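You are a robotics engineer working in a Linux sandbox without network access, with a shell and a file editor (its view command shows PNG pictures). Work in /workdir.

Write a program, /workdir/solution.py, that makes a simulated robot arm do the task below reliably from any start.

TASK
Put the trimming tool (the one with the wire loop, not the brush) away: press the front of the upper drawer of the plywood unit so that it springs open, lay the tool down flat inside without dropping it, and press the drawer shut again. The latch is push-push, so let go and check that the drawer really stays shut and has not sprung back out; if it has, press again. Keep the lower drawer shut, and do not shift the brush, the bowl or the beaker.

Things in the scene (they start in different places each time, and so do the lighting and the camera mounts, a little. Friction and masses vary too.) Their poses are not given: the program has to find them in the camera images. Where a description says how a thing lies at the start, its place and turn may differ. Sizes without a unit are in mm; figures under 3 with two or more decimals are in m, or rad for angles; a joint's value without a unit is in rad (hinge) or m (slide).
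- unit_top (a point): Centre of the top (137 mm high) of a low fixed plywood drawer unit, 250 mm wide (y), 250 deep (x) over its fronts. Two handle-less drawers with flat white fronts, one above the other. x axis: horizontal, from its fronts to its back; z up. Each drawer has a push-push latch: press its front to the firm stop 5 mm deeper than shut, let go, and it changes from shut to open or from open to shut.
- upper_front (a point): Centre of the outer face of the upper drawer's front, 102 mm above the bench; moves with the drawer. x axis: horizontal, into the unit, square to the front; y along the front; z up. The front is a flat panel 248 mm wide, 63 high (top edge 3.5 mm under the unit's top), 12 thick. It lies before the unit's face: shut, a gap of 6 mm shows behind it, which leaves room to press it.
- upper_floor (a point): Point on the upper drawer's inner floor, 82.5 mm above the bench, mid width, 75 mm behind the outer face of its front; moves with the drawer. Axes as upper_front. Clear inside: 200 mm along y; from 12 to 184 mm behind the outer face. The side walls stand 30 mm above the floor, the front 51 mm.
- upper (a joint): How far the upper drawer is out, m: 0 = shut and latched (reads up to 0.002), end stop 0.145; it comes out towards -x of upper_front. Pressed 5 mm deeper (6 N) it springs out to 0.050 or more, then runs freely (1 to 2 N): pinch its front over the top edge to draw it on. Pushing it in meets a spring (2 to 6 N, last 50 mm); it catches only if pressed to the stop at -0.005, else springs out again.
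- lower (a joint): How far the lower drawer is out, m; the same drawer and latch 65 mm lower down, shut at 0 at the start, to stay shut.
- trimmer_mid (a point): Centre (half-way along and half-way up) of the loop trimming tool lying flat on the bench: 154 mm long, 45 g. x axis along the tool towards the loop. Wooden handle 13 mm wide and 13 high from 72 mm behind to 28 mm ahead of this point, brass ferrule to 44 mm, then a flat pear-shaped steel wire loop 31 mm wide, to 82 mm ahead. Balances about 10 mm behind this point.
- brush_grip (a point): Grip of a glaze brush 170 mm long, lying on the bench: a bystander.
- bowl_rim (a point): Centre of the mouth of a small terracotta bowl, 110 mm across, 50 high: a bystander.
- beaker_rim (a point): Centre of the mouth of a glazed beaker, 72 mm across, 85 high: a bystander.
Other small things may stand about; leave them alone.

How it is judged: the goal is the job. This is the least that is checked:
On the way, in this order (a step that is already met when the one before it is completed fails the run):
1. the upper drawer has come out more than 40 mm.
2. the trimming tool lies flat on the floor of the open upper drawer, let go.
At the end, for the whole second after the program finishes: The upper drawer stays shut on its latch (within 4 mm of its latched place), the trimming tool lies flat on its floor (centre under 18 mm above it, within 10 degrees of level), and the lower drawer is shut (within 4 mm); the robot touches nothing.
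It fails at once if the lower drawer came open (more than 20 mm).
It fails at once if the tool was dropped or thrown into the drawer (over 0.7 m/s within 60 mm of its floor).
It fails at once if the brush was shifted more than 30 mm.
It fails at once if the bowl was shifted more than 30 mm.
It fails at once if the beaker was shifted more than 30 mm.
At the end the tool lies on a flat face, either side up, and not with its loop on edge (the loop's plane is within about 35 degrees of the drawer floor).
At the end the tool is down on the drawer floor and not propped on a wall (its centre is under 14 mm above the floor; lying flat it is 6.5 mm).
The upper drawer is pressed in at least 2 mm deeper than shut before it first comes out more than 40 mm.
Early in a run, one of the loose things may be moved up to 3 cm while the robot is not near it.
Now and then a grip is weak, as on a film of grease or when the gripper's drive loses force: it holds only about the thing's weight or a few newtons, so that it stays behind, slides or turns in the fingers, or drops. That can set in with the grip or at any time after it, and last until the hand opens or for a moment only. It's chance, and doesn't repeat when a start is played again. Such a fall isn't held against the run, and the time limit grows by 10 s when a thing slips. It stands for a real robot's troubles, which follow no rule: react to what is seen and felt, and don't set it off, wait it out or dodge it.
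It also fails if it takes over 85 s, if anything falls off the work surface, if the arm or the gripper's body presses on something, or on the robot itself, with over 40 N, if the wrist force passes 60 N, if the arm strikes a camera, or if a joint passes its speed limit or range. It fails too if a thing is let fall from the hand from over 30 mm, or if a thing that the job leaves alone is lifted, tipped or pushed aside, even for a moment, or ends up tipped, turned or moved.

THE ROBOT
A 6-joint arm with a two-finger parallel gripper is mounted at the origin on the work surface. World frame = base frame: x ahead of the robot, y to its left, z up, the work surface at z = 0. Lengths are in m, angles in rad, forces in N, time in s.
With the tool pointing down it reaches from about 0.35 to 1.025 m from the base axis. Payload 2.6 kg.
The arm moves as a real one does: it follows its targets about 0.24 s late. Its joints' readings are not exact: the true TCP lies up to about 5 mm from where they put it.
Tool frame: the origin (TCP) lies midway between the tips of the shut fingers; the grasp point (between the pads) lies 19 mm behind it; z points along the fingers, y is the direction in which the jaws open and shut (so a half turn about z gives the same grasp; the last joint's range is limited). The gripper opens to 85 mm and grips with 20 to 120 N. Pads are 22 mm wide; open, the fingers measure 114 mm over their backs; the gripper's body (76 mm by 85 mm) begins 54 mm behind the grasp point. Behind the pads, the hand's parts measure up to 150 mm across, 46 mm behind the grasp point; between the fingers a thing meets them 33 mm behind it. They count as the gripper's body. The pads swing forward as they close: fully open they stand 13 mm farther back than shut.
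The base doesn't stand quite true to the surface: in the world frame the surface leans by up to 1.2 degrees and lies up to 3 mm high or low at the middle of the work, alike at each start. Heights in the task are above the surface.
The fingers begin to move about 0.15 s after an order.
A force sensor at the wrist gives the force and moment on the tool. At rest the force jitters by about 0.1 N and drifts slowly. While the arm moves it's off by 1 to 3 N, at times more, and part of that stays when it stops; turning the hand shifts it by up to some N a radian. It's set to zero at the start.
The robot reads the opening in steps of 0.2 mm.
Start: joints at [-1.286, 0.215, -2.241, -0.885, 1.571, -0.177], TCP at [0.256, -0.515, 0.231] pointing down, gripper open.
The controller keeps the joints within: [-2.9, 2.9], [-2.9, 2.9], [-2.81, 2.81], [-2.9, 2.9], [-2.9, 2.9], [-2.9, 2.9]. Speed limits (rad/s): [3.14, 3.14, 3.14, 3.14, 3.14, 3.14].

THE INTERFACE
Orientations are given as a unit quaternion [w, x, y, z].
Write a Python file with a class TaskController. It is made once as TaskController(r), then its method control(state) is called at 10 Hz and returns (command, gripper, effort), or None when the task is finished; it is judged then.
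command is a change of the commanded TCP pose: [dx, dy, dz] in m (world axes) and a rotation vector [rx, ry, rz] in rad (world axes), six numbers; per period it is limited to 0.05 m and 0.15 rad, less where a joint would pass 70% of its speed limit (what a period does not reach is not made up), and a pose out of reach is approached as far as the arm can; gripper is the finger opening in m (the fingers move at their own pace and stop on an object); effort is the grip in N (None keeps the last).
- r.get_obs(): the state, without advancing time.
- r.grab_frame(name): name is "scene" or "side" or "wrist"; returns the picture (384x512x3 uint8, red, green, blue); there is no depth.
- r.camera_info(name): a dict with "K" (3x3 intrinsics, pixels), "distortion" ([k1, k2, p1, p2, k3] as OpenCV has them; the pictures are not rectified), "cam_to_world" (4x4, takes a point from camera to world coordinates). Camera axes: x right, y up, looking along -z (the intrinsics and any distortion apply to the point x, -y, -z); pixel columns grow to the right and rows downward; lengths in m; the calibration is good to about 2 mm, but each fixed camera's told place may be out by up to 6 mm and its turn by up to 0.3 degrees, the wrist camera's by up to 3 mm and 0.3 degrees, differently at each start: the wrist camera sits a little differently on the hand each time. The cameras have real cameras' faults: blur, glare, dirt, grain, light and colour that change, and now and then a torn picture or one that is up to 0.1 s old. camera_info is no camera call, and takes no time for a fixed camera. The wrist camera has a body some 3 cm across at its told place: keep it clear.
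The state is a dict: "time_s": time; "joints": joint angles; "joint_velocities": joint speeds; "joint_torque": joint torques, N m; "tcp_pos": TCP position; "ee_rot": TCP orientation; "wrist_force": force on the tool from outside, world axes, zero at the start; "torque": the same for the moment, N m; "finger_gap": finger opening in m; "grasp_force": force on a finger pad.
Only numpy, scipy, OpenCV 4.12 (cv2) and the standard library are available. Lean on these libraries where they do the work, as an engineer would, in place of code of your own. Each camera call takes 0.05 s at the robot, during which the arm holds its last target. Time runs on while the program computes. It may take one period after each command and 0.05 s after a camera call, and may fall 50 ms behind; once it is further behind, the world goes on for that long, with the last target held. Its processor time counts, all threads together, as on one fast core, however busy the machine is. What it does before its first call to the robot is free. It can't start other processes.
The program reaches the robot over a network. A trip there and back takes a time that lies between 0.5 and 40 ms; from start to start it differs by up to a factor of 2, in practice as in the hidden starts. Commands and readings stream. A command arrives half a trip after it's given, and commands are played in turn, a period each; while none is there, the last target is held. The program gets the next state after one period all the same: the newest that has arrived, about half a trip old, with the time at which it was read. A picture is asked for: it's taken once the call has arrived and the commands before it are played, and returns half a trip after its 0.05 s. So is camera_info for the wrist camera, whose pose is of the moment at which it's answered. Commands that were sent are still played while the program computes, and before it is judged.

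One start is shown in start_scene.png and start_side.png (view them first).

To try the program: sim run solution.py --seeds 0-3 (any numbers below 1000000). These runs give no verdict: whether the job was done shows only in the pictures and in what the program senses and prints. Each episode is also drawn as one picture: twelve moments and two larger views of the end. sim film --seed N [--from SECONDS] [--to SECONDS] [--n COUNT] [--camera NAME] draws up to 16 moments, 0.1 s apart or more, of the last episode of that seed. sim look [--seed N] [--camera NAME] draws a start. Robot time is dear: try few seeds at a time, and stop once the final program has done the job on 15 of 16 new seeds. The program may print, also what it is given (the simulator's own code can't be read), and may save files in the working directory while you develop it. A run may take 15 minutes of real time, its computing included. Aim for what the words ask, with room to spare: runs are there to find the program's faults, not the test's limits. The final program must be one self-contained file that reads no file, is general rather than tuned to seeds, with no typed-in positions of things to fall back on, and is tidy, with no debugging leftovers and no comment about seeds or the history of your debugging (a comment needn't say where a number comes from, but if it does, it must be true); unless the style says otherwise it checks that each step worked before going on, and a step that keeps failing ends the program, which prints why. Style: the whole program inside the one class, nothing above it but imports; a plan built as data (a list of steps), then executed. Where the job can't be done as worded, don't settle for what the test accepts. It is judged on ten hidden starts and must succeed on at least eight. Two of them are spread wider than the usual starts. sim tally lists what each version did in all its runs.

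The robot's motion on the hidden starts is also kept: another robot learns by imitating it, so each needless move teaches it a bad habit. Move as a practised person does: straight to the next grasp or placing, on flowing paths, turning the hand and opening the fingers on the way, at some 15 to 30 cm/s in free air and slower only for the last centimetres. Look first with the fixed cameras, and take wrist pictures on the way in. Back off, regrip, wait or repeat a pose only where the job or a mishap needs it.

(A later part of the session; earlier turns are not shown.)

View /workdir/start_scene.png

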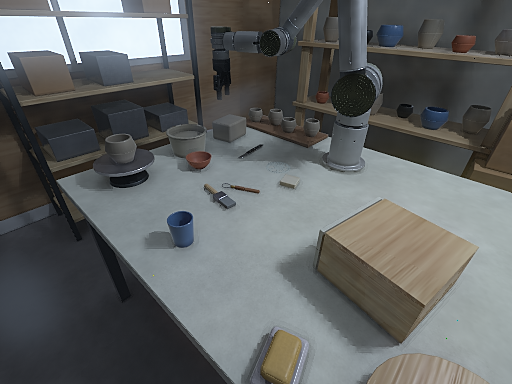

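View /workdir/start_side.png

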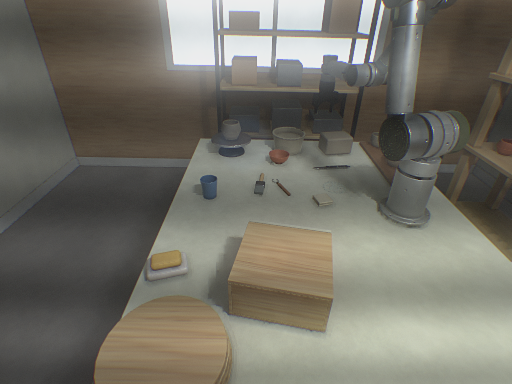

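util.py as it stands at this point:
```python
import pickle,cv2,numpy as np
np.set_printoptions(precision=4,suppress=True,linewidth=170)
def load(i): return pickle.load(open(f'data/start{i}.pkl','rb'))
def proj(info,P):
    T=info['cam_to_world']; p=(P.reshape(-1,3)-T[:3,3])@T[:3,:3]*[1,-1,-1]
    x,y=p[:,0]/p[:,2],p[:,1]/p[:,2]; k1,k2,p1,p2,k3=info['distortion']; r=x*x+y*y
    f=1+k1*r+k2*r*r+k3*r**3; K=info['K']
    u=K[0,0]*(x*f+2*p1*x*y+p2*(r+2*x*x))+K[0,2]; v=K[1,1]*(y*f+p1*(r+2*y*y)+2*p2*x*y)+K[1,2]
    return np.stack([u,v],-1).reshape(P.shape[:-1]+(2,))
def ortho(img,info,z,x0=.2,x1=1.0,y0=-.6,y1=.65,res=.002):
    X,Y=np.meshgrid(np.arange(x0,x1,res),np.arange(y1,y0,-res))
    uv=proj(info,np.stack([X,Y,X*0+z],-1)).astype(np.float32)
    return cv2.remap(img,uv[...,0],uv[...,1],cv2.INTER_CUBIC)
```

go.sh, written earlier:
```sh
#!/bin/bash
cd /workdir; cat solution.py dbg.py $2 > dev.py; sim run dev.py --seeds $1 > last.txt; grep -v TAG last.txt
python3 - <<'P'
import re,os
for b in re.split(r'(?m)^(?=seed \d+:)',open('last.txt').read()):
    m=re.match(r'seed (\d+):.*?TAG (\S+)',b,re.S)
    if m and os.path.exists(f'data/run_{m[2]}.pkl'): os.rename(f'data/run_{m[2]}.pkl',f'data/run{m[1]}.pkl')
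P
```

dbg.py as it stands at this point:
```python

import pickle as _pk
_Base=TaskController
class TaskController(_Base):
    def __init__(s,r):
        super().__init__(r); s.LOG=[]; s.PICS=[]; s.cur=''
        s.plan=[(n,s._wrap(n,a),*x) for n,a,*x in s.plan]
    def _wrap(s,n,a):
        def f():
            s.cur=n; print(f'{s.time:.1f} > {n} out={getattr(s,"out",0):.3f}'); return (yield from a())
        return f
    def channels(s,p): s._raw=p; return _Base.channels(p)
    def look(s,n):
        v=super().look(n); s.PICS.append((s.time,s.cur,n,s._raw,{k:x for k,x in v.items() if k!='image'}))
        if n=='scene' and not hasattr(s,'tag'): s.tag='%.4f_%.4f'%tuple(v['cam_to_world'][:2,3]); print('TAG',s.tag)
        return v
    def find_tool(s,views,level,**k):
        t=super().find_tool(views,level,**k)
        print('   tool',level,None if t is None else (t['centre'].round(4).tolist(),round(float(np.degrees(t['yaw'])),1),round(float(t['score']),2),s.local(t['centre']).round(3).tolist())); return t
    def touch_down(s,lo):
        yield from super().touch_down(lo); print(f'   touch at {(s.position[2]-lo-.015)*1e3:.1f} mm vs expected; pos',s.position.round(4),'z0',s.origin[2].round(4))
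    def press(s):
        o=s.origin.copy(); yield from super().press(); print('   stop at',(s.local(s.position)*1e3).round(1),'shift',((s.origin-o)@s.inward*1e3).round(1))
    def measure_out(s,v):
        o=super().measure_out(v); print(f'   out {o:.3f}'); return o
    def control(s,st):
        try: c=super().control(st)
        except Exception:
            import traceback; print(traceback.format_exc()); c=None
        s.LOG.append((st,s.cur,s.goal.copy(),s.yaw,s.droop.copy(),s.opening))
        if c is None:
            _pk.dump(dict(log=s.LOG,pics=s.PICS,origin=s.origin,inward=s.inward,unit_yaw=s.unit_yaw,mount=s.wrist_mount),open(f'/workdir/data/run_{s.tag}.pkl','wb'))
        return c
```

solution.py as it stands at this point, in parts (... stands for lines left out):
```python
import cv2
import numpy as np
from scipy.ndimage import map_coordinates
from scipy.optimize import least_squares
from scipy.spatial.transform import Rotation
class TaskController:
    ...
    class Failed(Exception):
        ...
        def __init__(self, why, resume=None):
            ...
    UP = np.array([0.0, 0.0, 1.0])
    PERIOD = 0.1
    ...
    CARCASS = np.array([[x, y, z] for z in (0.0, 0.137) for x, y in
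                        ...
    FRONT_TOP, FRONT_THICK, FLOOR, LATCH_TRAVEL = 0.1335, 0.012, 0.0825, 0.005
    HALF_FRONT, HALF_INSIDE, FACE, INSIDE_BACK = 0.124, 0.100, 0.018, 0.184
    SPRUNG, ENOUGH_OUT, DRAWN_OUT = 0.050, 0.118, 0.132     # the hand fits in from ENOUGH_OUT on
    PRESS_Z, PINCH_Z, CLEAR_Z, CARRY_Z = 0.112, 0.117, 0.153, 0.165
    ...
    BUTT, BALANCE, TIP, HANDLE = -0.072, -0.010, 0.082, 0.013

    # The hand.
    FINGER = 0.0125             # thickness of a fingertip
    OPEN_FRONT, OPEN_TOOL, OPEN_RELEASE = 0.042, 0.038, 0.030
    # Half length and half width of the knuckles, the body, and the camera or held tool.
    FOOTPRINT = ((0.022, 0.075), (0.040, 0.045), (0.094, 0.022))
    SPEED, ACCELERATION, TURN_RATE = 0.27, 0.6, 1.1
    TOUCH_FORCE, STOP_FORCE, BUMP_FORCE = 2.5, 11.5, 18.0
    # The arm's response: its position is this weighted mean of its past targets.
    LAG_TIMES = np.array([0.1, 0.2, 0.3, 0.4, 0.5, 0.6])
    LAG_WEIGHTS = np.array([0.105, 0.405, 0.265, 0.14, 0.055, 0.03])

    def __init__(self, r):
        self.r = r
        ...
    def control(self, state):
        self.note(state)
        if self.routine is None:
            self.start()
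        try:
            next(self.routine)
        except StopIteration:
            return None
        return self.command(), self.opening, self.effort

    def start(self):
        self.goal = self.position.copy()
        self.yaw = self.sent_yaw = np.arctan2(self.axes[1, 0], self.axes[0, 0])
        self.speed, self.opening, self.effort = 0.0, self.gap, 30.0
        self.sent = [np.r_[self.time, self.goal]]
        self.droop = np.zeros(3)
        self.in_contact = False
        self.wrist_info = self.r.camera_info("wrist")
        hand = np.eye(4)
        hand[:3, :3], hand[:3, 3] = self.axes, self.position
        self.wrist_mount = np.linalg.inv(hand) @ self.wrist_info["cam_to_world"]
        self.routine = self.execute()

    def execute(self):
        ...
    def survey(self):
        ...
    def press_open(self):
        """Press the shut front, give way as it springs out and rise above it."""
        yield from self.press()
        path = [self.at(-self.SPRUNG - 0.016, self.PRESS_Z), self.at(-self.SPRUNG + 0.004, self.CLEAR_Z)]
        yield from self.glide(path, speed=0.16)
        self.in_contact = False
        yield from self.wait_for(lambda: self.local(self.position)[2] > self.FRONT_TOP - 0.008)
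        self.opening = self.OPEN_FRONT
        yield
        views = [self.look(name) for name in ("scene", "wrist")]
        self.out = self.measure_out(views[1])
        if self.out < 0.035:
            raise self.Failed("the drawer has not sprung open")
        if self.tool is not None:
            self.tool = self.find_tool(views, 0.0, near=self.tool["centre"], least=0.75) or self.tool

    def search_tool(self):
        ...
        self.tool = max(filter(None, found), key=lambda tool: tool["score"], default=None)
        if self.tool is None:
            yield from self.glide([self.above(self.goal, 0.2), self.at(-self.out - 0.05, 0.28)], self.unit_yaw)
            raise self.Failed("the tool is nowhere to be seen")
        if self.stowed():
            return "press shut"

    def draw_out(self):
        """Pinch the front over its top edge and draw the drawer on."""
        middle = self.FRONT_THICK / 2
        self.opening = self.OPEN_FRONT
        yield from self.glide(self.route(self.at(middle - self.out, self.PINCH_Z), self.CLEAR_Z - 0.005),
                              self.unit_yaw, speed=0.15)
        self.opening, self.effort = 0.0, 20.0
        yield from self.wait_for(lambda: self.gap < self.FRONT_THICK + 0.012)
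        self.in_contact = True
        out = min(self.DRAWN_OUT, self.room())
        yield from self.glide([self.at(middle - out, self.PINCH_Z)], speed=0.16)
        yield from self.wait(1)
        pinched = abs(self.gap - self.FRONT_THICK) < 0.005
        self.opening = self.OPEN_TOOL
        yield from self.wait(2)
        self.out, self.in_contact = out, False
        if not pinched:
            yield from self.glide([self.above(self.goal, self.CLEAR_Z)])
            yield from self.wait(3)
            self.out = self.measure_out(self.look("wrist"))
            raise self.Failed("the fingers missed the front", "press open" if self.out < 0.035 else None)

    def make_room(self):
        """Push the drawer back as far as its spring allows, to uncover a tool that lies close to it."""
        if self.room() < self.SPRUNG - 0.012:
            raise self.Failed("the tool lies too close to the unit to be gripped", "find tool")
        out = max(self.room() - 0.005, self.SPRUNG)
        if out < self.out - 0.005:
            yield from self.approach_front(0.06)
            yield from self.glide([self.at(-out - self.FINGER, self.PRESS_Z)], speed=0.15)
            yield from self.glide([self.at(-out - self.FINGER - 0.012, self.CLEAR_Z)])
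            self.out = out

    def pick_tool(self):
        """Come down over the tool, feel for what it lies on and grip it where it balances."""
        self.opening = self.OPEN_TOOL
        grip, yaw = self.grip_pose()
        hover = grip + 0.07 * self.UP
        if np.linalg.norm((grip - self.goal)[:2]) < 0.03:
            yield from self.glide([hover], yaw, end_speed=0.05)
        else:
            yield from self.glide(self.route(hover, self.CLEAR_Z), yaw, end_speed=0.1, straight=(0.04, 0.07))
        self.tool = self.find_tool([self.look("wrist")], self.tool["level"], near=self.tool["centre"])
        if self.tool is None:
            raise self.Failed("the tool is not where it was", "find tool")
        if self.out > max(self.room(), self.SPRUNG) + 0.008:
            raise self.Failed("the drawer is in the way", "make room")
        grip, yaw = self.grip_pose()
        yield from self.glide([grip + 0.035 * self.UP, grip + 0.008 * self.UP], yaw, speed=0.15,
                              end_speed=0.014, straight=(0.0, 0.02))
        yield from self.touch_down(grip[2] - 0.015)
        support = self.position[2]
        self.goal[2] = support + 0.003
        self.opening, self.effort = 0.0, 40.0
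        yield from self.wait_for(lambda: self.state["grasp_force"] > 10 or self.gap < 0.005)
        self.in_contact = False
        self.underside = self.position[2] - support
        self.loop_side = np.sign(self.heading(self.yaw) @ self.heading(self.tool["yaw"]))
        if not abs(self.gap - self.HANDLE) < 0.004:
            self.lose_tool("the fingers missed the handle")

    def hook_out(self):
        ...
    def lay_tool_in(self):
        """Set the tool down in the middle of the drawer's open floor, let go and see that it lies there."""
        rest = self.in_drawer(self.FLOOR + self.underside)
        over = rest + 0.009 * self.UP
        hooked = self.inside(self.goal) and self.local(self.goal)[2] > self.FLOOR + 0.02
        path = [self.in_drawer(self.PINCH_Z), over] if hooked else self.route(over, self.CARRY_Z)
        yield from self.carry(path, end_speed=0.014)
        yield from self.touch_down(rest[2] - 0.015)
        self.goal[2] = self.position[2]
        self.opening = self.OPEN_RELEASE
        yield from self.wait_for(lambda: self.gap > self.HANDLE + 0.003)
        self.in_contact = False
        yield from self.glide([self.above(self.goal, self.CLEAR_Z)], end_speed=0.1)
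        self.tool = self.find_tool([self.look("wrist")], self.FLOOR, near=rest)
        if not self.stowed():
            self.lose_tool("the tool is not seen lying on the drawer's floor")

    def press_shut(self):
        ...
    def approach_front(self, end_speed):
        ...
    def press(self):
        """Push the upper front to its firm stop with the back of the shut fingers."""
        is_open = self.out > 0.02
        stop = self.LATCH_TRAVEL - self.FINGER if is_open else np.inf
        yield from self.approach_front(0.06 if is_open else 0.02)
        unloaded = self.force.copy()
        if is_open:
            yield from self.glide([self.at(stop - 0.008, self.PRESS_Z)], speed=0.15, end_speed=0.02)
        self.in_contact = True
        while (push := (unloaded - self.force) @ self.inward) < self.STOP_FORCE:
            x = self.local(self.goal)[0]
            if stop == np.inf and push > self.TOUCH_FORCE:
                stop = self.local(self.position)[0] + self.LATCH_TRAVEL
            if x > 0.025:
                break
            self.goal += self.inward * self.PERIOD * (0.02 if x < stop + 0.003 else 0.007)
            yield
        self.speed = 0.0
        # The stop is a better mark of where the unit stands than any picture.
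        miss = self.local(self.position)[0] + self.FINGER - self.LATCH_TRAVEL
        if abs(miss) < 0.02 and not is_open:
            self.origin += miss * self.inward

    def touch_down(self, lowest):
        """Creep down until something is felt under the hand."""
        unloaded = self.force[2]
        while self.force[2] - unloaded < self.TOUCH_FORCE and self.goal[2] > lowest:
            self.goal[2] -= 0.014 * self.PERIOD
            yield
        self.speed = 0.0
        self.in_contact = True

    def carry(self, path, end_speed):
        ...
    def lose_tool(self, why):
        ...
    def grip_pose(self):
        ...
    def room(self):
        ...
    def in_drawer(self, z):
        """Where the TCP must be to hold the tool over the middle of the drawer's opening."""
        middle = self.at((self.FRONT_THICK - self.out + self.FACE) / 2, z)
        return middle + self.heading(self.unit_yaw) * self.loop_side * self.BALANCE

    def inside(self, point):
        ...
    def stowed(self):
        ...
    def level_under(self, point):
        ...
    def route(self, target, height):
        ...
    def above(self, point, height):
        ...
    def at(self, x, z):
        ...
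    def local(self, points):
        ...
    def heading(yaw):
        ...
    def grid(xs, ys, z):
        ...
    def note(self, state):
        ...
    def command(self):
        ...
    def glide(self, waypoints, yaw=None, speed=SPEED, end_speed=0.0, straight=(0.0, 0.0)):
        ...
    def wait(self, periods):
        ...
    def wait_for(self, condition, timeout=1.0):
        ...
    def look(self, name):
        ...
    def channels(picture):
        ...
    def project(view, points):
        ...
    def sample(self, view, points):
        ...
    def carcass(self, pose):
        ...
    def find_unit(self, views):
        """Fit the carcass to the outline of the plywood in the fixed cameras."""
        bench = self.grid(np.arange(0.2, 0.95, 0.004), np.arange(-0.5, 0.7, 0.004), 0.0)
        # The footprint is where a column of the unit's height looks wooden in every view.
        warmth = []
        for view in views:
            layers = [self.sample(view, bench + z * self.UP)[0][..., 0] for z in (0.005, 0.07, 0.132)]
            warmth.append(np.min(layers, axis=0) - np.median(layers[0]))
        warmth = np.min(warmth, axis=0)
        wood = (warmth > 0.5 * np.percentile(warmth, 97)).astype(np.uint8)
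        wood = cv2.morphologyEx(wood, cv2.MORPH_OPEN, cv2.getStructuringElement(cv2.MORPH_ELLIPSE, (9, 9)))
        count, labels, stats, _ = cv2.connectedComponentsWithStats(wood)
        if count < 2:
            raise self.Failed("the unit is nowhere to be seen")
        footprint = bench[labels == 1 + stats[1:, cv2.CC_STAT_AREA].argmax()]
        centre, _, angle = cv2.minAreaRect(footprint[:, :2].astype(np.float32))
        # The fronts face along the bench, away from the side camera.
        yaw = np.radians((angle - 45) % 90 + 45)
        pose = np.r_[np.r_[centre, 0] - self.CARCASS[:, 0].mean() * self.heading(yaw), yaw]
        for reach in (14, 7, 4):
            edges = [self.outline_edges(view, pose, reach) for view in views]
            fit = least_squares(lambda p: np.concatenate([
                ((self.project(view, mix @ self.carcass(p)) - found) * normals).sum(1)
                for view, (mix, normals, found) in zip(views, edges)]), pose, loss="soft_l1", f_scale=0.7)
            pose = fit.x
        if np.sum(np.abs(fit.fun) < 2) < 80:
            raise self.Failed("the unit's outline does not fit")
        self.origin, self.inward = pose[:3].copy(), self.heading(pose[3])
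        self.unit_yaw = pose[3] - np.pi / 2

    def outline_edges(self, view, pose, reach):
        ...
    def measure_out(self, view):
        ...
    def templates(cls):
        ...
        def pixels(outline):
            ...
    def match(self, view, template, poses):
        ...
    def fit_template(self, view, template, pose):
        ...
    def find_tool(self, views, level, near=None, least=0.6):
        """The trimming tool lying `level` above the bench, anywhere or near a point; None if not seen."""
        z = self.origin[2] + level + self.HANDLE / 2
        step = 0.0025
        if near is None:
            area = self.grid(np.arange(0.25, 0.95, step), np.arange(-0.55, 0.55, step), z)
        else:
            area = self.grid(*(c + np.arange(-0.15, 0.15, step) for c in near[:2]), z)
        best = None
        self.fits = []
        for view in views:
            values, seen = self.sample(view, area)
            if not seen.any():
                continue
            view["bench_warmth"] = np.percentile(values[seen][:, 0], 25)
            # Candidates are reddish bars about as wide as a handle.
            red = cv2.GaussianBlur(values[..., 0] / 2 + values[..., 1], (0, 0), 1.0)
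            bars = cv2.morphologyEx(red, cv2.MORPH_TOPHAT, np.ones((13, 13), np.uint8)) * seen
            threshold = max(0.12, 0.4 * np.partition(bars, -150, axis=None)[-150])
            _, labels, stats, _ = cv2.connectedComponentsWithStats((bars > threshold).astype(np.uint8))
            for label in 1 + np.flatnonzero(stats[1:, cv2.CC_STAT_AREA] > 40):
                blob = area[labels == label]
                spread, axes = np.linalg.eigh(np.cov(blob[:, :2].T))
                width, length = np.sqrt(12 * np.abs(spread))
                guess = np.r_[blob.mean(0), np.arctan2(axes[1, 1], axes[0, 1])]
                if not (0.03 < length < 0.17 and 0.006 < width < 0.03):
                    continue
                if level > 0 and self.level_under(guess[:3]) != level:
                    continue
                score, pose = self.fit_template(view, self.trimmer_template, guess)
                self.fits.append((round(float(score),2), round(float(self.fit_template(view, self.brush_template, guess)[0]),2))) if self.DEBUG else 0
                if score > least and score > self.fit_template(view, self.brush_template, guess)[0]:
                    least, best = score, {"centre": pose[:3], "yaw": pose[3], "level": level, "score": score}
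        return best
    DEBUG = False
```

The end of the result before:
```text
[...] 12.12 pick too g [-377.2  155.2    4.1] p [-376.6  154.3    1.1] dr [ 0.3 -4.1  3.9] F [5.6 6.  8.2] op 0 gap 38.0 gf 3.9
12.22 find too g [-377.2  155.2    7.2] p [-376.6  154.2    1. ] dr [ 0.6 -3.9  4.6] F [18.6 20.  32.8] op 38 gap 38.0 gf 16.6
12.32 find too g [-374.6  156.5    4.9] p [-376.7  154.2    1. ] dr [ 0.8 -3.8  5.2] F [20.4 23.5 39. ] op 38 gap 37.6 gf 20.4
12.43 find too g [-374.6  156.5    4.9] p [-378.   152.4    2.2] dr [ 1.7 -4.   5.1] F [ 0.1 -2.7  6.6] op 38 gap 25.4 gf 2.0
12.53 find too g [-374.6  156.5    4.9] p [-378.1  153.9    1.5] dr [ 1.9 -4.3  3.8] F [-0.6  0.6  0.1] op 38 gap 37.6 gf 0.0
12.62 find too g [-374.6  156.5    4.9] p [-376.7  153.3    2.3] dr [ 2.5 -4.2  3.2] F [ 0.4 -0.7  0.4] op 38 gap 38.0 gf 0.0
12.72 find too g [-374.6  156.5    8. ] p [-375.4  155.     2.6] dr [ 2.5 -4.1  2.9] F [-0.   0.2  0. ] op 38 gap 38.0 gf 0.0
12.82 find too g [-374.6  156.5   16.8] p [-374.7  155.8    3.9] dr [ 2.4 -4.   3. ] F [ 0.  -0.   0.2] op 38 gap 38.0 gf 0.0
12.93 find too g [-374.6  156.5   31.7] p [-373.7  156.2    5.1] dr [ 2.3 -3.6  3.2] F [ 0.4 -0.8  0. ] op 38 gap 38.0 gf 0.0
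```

```bash
cd /workdir; cat > ed.py <<'E'
s=open('/workdir/solution.py').read()
def between(a,b,new):
    global s
    i=s.index(a); j=s.index(b,i); s=s[:i]+new+s[j:]
def rep(a,b):
    global s
    assert s.count(a)==1,(s.count(a),a)
    s=s.replace(a,b)
def save(): open('/workdir/solution.py','w').write(s)
E
python3 - <<'E'
from ed import *
between('    def draw_out(','    def make_room','''    def draw_out(self):
        """Pinch the front over its top edge, with a little play so that it cannot bind, and draw it on."""
        middle, play = self.FRONT_THICK / 2, 0.002
        self.opening = self.OPEN_FRONT
        yield from self.wait_for(lambda: self.gap > 0.02)
        yield from self.glide(self.route(self.at(middle - self.out, self.PINCH_Z), self.CLEAR_Z - 0.005),
                              self.unit_yaw, speed=0.15)
        self.opening = self.FRONT_THICK + 2 * play
        yield from self.wait(2)
        end = middle - play - min(self.DRAWN_OUT, self.room())
        yield from self.glide([self.at(end, self.PINCH_Z)], speed=0.16)
        yield from self.wait_for(lambda: self.local(self.position)[0] < end + 0.012)
        self.opening = self.OPEN_TOOL
        yield
        self.out = self.measure_out(self.look("wrist"))
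        if self.out < self.ENOUGH_OUT - 0.005:
            raise self.Failed("the drawer has not come along", "press open" if self.out < 0.035 else None)

''')
between('        yield from self.glide([grip + 0.035','        self.loop_side','''        yield from self.glide([grip + 0.035 * self.UP, grip + 0.003 * self.UP], yaw, speed=0.15,
                              end_speed=self.CREEP, straight=(0.0, 0.02))
        yield from self.touch_down(grip[2] - 0.018)
        surface = self.position[2] + self.SWING
        self.goal[2] = surface + 0.0015
        self.opening = 0.0
        yield from self.wait_for(lambda: self.gap < self.HANDLE + 0.004)
        yield from self.wait(1)
        self.in_contact = False
        self.underside = self.position[2] - surface
''')
rep('''        yield from self.carry(path, end_speed=0.014)''','''        yield from self.carry(path, end_speed=self.CREEP)''')
rep("over = rest + 0.009","over = rest + 0.008")
rep("self.goal[2] -= 0.014 *","self.goal[2] -= self.CREEP *")
rep("    SPEED, ACCELERATION, TURN_RATE = 0.27, 0.6, 1.1","    SWING = 0.003               # how far the fingertips stand back from the TCP at OPEN_TOOL\n    GRIP_FORCE = 40.0\n    SPEED, CREEP, ACCELERATION, TURN_RATE = 0.27, 0.008, 0.6, 1.1")
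rep("self.speed, self.opening, self.effort = 0.0, self.gap, 30.0","self.speed, self.opening = 0.0, self.gap")
rep("self.opening, self.effort\n","self.opening, self.GRIP_FORCE\n")
rep("2.5, 11.5, 18.0","2.5, 10.5, 18.0")
between("        if is_open:\n","        self.speed = 0.0\n        # The stop",'''        if is_open:
            for _ in self.glide([self.at(stop - 0.006, self.PRESS_Z)], speed=0.15, end_speed=0.02):
                self.in_contact = self.local(self.position)[0] > -self.SPRUNG
                yield
        while (push := (unloaded - self.force) @ self.inward) < self.STOP_FORCE:
            x = self.local(self.goal)[0]
            if push > self.TOUCH_FORCE and not self.in_contact:
                self.in_contact = True
                stop = min(stop, self.local(self.position)[0] + self.LATCH_TRAVEL) if not is_open else stop
            if x > 0.025:
                break
            self.goal += self.inward * self.PERIOD * (0.02 if x < stop - 0.001 else self.CREEP)
            yield
        self.in_contact = True
''')
rep("self.at(-self.SPRUNG - 0.016, self.PRESS_Z)","self.at(-self.SPRUNG - 0.02, self.PRESS_Z)")
rep("z = self.origin[2] + level + self.HANDLE / 2","z = self.origin[2] + level + self.HANDLE / 2")
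rep("        self.origin, self.inward = pose[:3].copy(), self.heading(pose[3])","        # The fitted height is about as uncertain as the bench's own, so it counts half.\n        self.origin, self.inward = pose[:3] * [1, 1, 0.5], self.heading(pose[3])")
save()
E
sed -i 's/(s.position\[2\]-lo-.015)/(s.position[2]-lo-.015)/' dbg.py; ./go.sh 0-3
```

```text
seed 0: stopped at 10.57 s: the force at the wrist passed 60 N (10.57 s, 0.17 s of it while the program computed)
  peaks (forces smoothed over 0.04 s; joint_speed as a share of its limit): {'wrist_N': 60.67, 'joint_speed': 0.23}
  printed:
    0.0 > survey out=0.000
       tool 0.0 ([0.7047, -0.0277, 0.0058], 178.7, 0.89, [-0.18, -0.326, 0.007])
    0.5 > press open out=0.000
       stop at [ -7.5  -0.2 110.5] shift -1.0
       out 0.051
       tool 0.0 ([0.7072, -0.0446, 0.0058], 179.6, 0.89, [-0.194, -0.333, 0.007])
    6.2 > draw out out=0.051
       out 0.078
    8.2 s, draw out: the drawer has not come along
    8.2 > draw out out=0.078
seed 1: ran (29.58 s, 0.43 s of it while the program computed)
  peaks (forces smoothed over 0.04 s; joint_speed as a share of its limit): {'wrist_N': 27.8, 'joint_speed': 0.23}
  printed:
    0.0 > survey out=0.000
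       tool 0.0 ([0.6081, -0.281, 0.0044], 317.7, 0.84, [-0.373, 0.164, 0.007])
    0.4 > press open out=0.000
       stop at [ -7.5  -1.1 111.3] shift -0.2
       out 0.048
       tool 0.0 ([0.6309, -0.2919, 0.0044], 317.8, 0.83, [-0.389, 0.145, 0.007])
    6.5 > draw out out=0.048
       out 0.128
    8.5 > pick tool out=0.128
       tool 0.0 ([0.6255, -0.2896, 0.0044], 319.5, 0.89, [-0.385, 0.149, 0.007])
       touch at 2.0 mm vs expected; pos [ 0.6184 -0.2836 -0.0031] z0 -0.0021
    12.6 > lay tool in out=0.128
       touch at 1.3 mm vs expected; pos [0.6819 0.0716 0.0804] z0 -0.0021
       tool 0.0825 ([0.6627, 0.0596, 0.0869], -165.3, 0.83, [-0.055, 0.03, 0.089])
    17.5 s, lay tool in: the tool is not seen lying on the drawer's floor
    17.5 > find tool out=0.128
       tool 0.0 ([0.6179, 0.0499, 0.0044], -166.0, 0.75, [-0.054, 0.076, 0.007])
       tool 0.0825 ([0.6633, 0.0603, 0.0869], -165.8, 0.8, [-0.054, 0.03, 0.089])
       tool 0.137 ([0.6872, 0.1447, 0.1414], 12.7, 0.65, [0.022, -0.014, 0.144])
    18.5 > pick tool out=0.128
       tool 0.0825 ([0.662, 0.0596, 0.0869], -165.5, 0.8, [-0.055, 0.031, 0.089])
       touch at 1.4 mm vs expected; pos [0.6714 0.0614 0.0787] z0 -0.0021
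    21.3 > lay tool in out=0.128
       touch at 16.0 mm vs expected; pos [0.702  0.0752 0.0949] z0 -0.0021
       tool 0.0825 ([0.691, 0.0756, 0.0869], -165.1, 0.74, [-0.046, -0.001, 0.089])
    23.8 > press shut out=0.128
       stop at [ -7.4   0.5 112.4] shift 0.0
       out 0.000
    Done after 28.3 s: the tool is in the drawer and the drawer stays shut.
seed 2: ran (28.38 s, 0.83 s of it while the program computed)
  peaks (forces smoothed over 0.04 s; joint_speed as a share of its limit): {'wrist_N': 31.46, 'joint_speed': 0.29}
  printed:
    0.0 > survey out=0.000
       tool 0.0 ([0.5861, -0.1133, 0.0041], 290.5, 0.92, [-0.271, -0.173, 0.007])
    0.4 > press open out=0.000
       stop at [ -7.5   0.8 109.7] shift -7.5
       out 0.051
       tool 0.0 ([0.5916, -0.1092, 0.0041], 291.1, 0.9, [-0.258, -0.177, 0.007])
    5.7 > draw out out=0.051
       out 0.129
    7.7 > pick tool out=0.129
       tool 0.0 ([0.592, -0.1096, 0.0041], 291.2, 0.82, [-0.258, -0.178, 0.007])
       touch at 1.4 mm vs expected; pos [ 0.5896 -0.1009 -0.0039] z0 -0.0024
    11.5 > lay tool in out=0.129
    12.4 s, lay tool in: the tool has slipped from the fingers
    12.4 > find tool out=0.129
       tool 0.0 ([0.5934, -0.0946, 0.0041], 296.1, 0.87, [-0.243, -0.176, 0.007])
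       tool 0.0825 None
       tool 0.137 None
    13.3 > pick tool out=0.129
       tool 0.0 ([0.5892, -0.1049, 0.0041], 296.6, 0.85, [-0.254, -0.174, 0.007])
       touch at 1.3 mm vs expected; pos [ 0.5849 -0.0972 -0.0041] z0 -0.0024
    16.5 > lay tool in out=0.129
       touch at -1.2 mm vs expected; pos [0.4541 0.1365 0.0777] z0 -0.0024
       tool 0.0825 ([0.423, 0.1423, 0.0866], 168.0, 0.65, [-0.051, 0.044, 0.089])
    21.2 s, lay tool in: the tool is not seen lying on the drawer's floor
    21.2 > find tool out=0.129
       tool 0.0 ([0.4511, 0.0304, 0.0041], 346.6, 0.73, [-0.154, -0.009, 0.007])
       tool 0.0825 ([0.4716, 0.1416, 0.0866], 346.3, 0.76, [-0.041, -0.004, 0.089])
       tool 0.137 ([0.4866, 0.2146, 0.1411], 346.4, 0.73, [0.034, -0.002, 0.143])
    22.1 > press shut out=0.129
       stop at [ -7.5   0.5 111.3] shift 0.0
       out 0.002
    Done after 27.1 s: the tool is in the drawer and the drawer stays shut.
seed 3: ran (44.9 s, 1.73 s of it while the program computed)
  peaks (forces smoothed over 0.04 s; joint_speed as a share of its limit): {'wrist_N': 21.11, 'joint_speed': 0.43}
  printed:
    0.0 > survey out=0.000
       tool 0.0 ([0.5974, -0.1551, 0.0035], 269.6, 0.9, [-0.296, -0.024, 0.006])
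    0.5 > press open out=0.000
       stop at [ -7.5   0.2 109.8] shift 0.8
       out 0.050
       tool 0.0 ([0.6176, -0.1631, 0.0035], 269.1, 0.91, [-0.305, -0.044, 0.006])
    6.3 > draw out out=0.050
       out 0.129
    8.3 > pick tool out=0.129
       tool 0.0 ([0.6146, -0.1658, 0.0035], 270.2, 0.83, [-0.308, -0.041, 0.006])
       touch at 2.6 mm vs expected; pos [ 0.6148 -0.1557 -0.0034] z0 -0.003
    12.4 > lay tool in out=0.129
       touch at 1.4 mm vs expected; pos [0.573  0.0943 0.0795] z0 -0.003
       tool 0.0825 None
    17.0 s, lay tool in: the tool is not seen lying on the drawer's floor
    17.0 > find tool out=0.129
       tool 0.0 ([0.4448, -0.3052, 0.0035], 274.3, 0.73, [-0.44, 0.135, 0.006])
       tool 0.0825 None
       tool 0.137 None
    18.0 > pick tool out=0.129
       tool 0.0 ([0.4445, -0.2813, 0.0035], 278.3, 0.66, [-0.416, 0.134, 0.006])
       touch at 1.0 mm vs expected; pos [ 0.4435 -0.2689 -0.005 ] z0 -0.003
    23.2 s, pick tool: the fingers missed the handle
    23.2 > find tool out=0.129
       tool 0.0 ([0.4453, -0.3049, 0.0035], 276.9, 0.72, [-0.44, 0.134, 0.006])
       tool 0.0825 ([0.5674, 0.0895, 0.086], -176.0, 0.61, [-0.051, -0.004, 0.089])
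       tool 0.137 None
    24.7 > pick tool out=0.129
       tool 0.0 ([0.4443, -0.2807, 0.0035], 279.0, 0.66, [-0.416, 0.134, 0.006])
       touch at 1.0 mm vs expected; pos [ 0.4434 -0.2693 -0.005 ] z0 -0.003
    28.4 s, pick tool: the fingers missed the handle
    28.4 > find tool out=0.129
       tool 0.0 ([0.4449, -0.3061, 0.0035], 277.8, 0.72, [-0.441, 0.135, 0.006])
       tool 0.0825 ([0.5667, 0.0895, 0.086], -176.1, 0.61, [-0.051, -0.003, 0.089])
       tool 0.137 None
    29.8 > pick tool out=0.129
       tool 0.0 ([0.4442, -0.281, 0.0035], 280.5, 0.65, [-0.416, 0.134, 0.006])
       touch at 1.0 mm vs expected; pos [ 0.4431 -0.2696 -0.005 ] z0 -0.003
    33.4 s, pick tool: the fingers missed the handle
    33.4 > find tool out=0.129
       tool 0.0 ([0.4449, -0.3053, 0.0035], 279.4, 0.71, [-0.44, 0.135, 0.006])
       tool 0.0825 ([0.5668, 0.0895, 0.086], -176.1, 0.61, [-0.051, -0.003, 0.089])
       tool 0.137 None
    34.9 > pick tool out=0.129
       tool 0.0 ([0.4436, -0.2809, 0.0035], 281.5, 0.65, [-0.416, 0.135, 0.006])
       touch at 1.0 mm vs expected; pos [ 0.4423 -0.2695 -0.005 ] z0 -0.003
    38.5 s, pick tool: the fingers missed the handle
    38.5 > find tool out=0.129
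       tool 0.0 ([0.4436, -0.3057, 0.0035], 279.1, 0.71, [-0.441, 0.136, 0.006])
       tool 0.0825 ([0.5668, 0.09, 0.086], -176.0, 0.61, [-0.05, -0.003, 0.089])
       tool 0.137 None
    40.0 > pick tool out=0.129
       tool 0.0 ([0.4431, -0.2819, 0.0035], 282.5, 0.65, [-0.417, 0.136, 0.006])
       touch at 1.0 mm vs expected; pos [ 0.4417 -0.2706 -0.005 ] z0 -0.003
    43.6 s, pick tool: the fingers missed the handle
    Giving up: 'pick tool' failed 5 times.
seed 0 drawn, picture: /workdir/pics/film_72_0.png
seed 1 drawn, picture: /workdir/pics/film_72_1.png
seed 2 drawn, picture: /workdir/pics/film_72_2.png
seed 3 drawn, picture: /workdir/pics/film_72_3.png
4 run
```

```bash
cd /workdir; cat > pics.py <<'E'
import sys
from util import *
ims=[]
for sd in sys.argv[1].split(','):
    d=pickle.load(open(f'data/run{sd}.pkl','rb')); n=0
    for t,cur,name,raw,v in d['pics']:
        if name=='wrist' and (len(sys.argv)<4 or any(k in cur for k in sys.argv[3].split(','))):
            im=raw.copy(); cv2.putText(im,f'{sd} {t:.1f} {cur}',(5,375),0,.6,(255,0,255),2); ims.append(im); n+=1
            if n>=int(sys.argv[2]): break
while len(ims)%4: ims.append(ims[0]*0)
cv2.imwrite('o.png',np.vstack([np.hstack(ims[j:j+4]) for j in range(0,len(ims),4)])[...,::-1])
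E
python3 pics.py 1,2,3 7
```

View /workdir/o.png

View /workdir/pics/film_72_0.png

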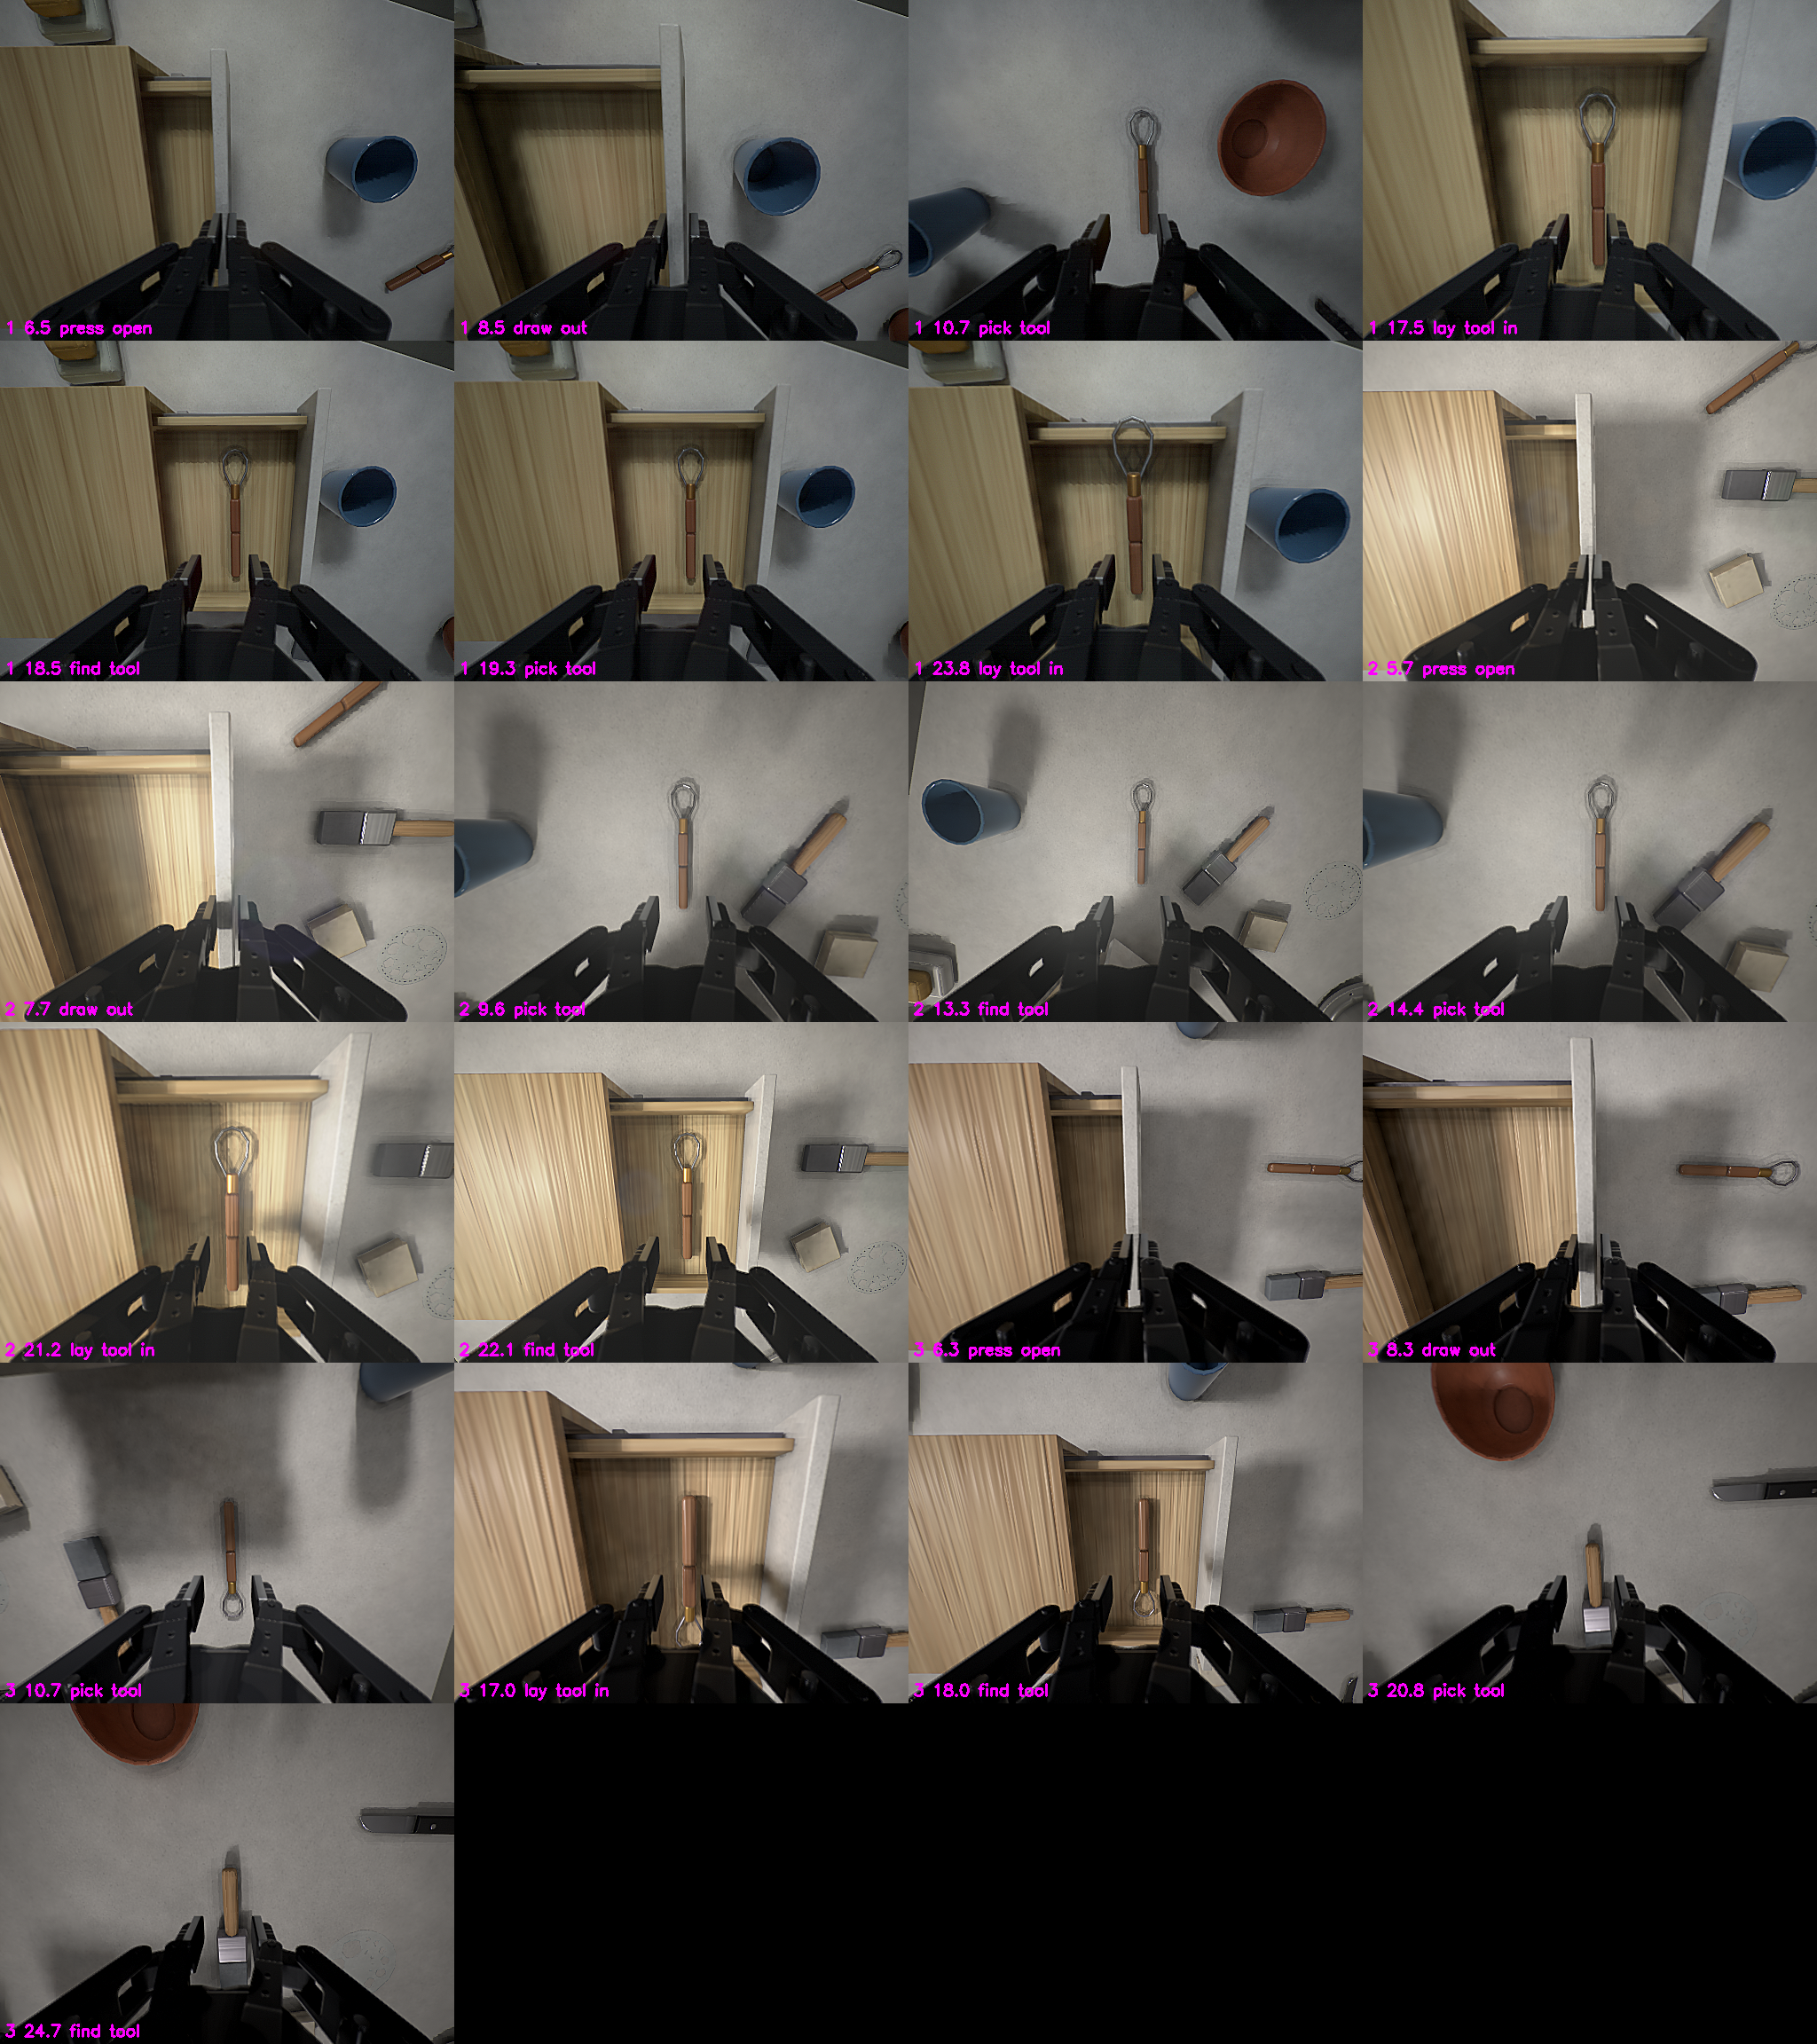

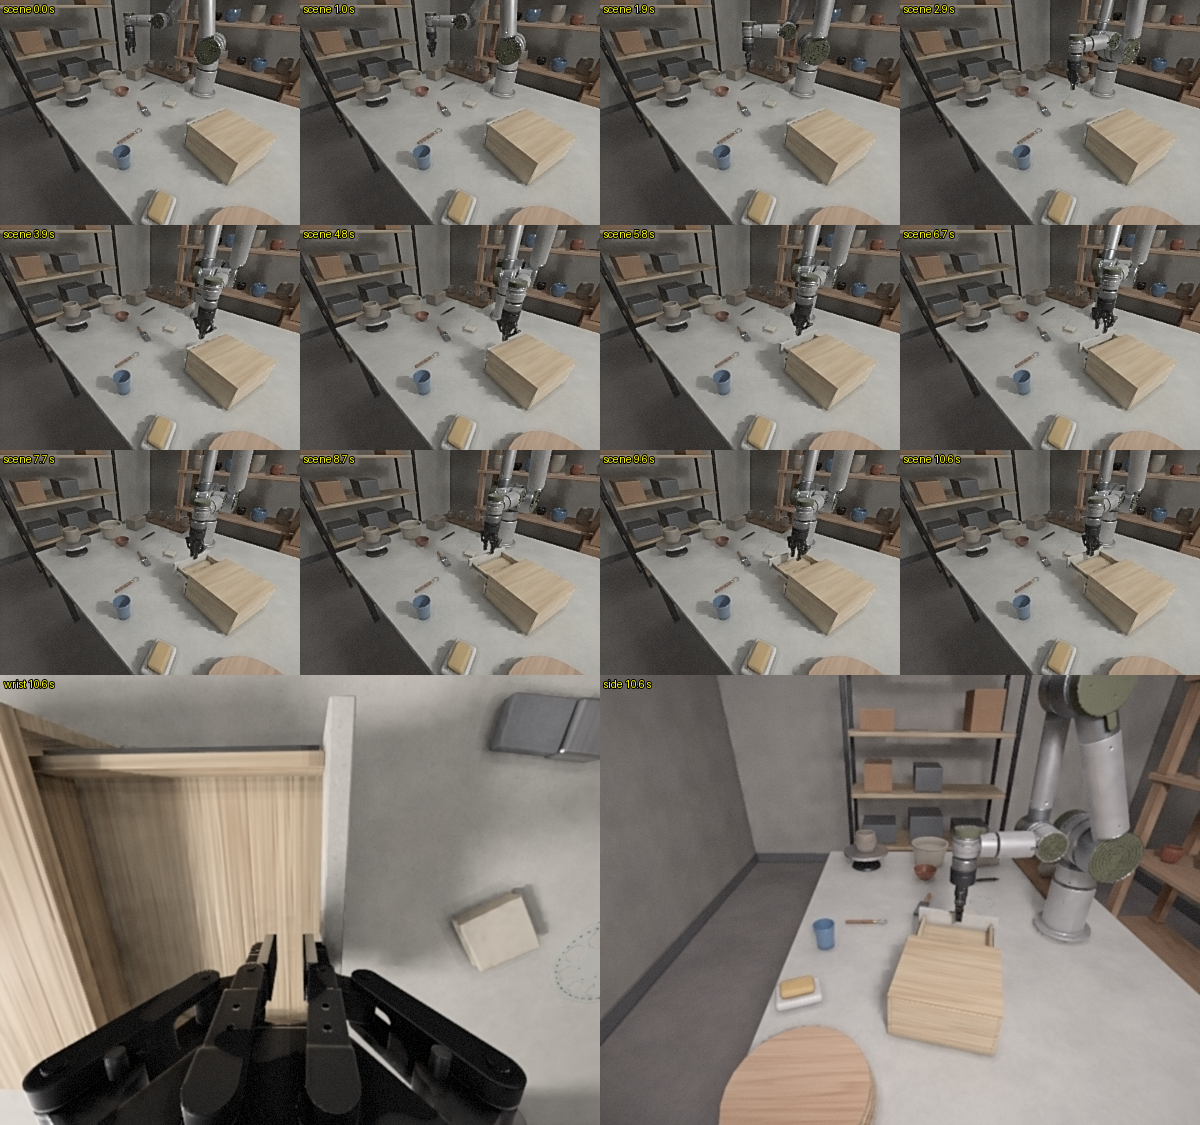

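```bash
cd /workdir; python3 - <<'E'
from util import *
from solution import TaskController as T
rows=[]
for sd,tt in ((1,17.5),(2,21.2),(3,17.0),(3,20.8),(2,9.6)):
    d=pickle.load(open(f'data/run{sd}.pkl','rb'))
    p=min([p for p in d['pics'] if p[2]=='wrist'],key=lambda p:abs(p[0]-tt)); C=T.channels(p[3])[40:330,130:430]
    f=lambda a,lo,hi:cv2.applyColorMap(np.clip((a-lo)/(hi-lo)*255,0,255).astype(np.uint8),cv2.COLORMAP_TURBO)
    rows.append(np.hstack([p[3][40:330,130:430,::-1],f(C[...,0],-.2,1.2),f(C[...,1],-.1,.6),f(C[...,1]-.33*C[...,0],-.15,.25),f(C[...,2],3,5.6)]))
cv2.imwrite('o.png',np.vstack(rows))
E
```

View /workdir/o.png

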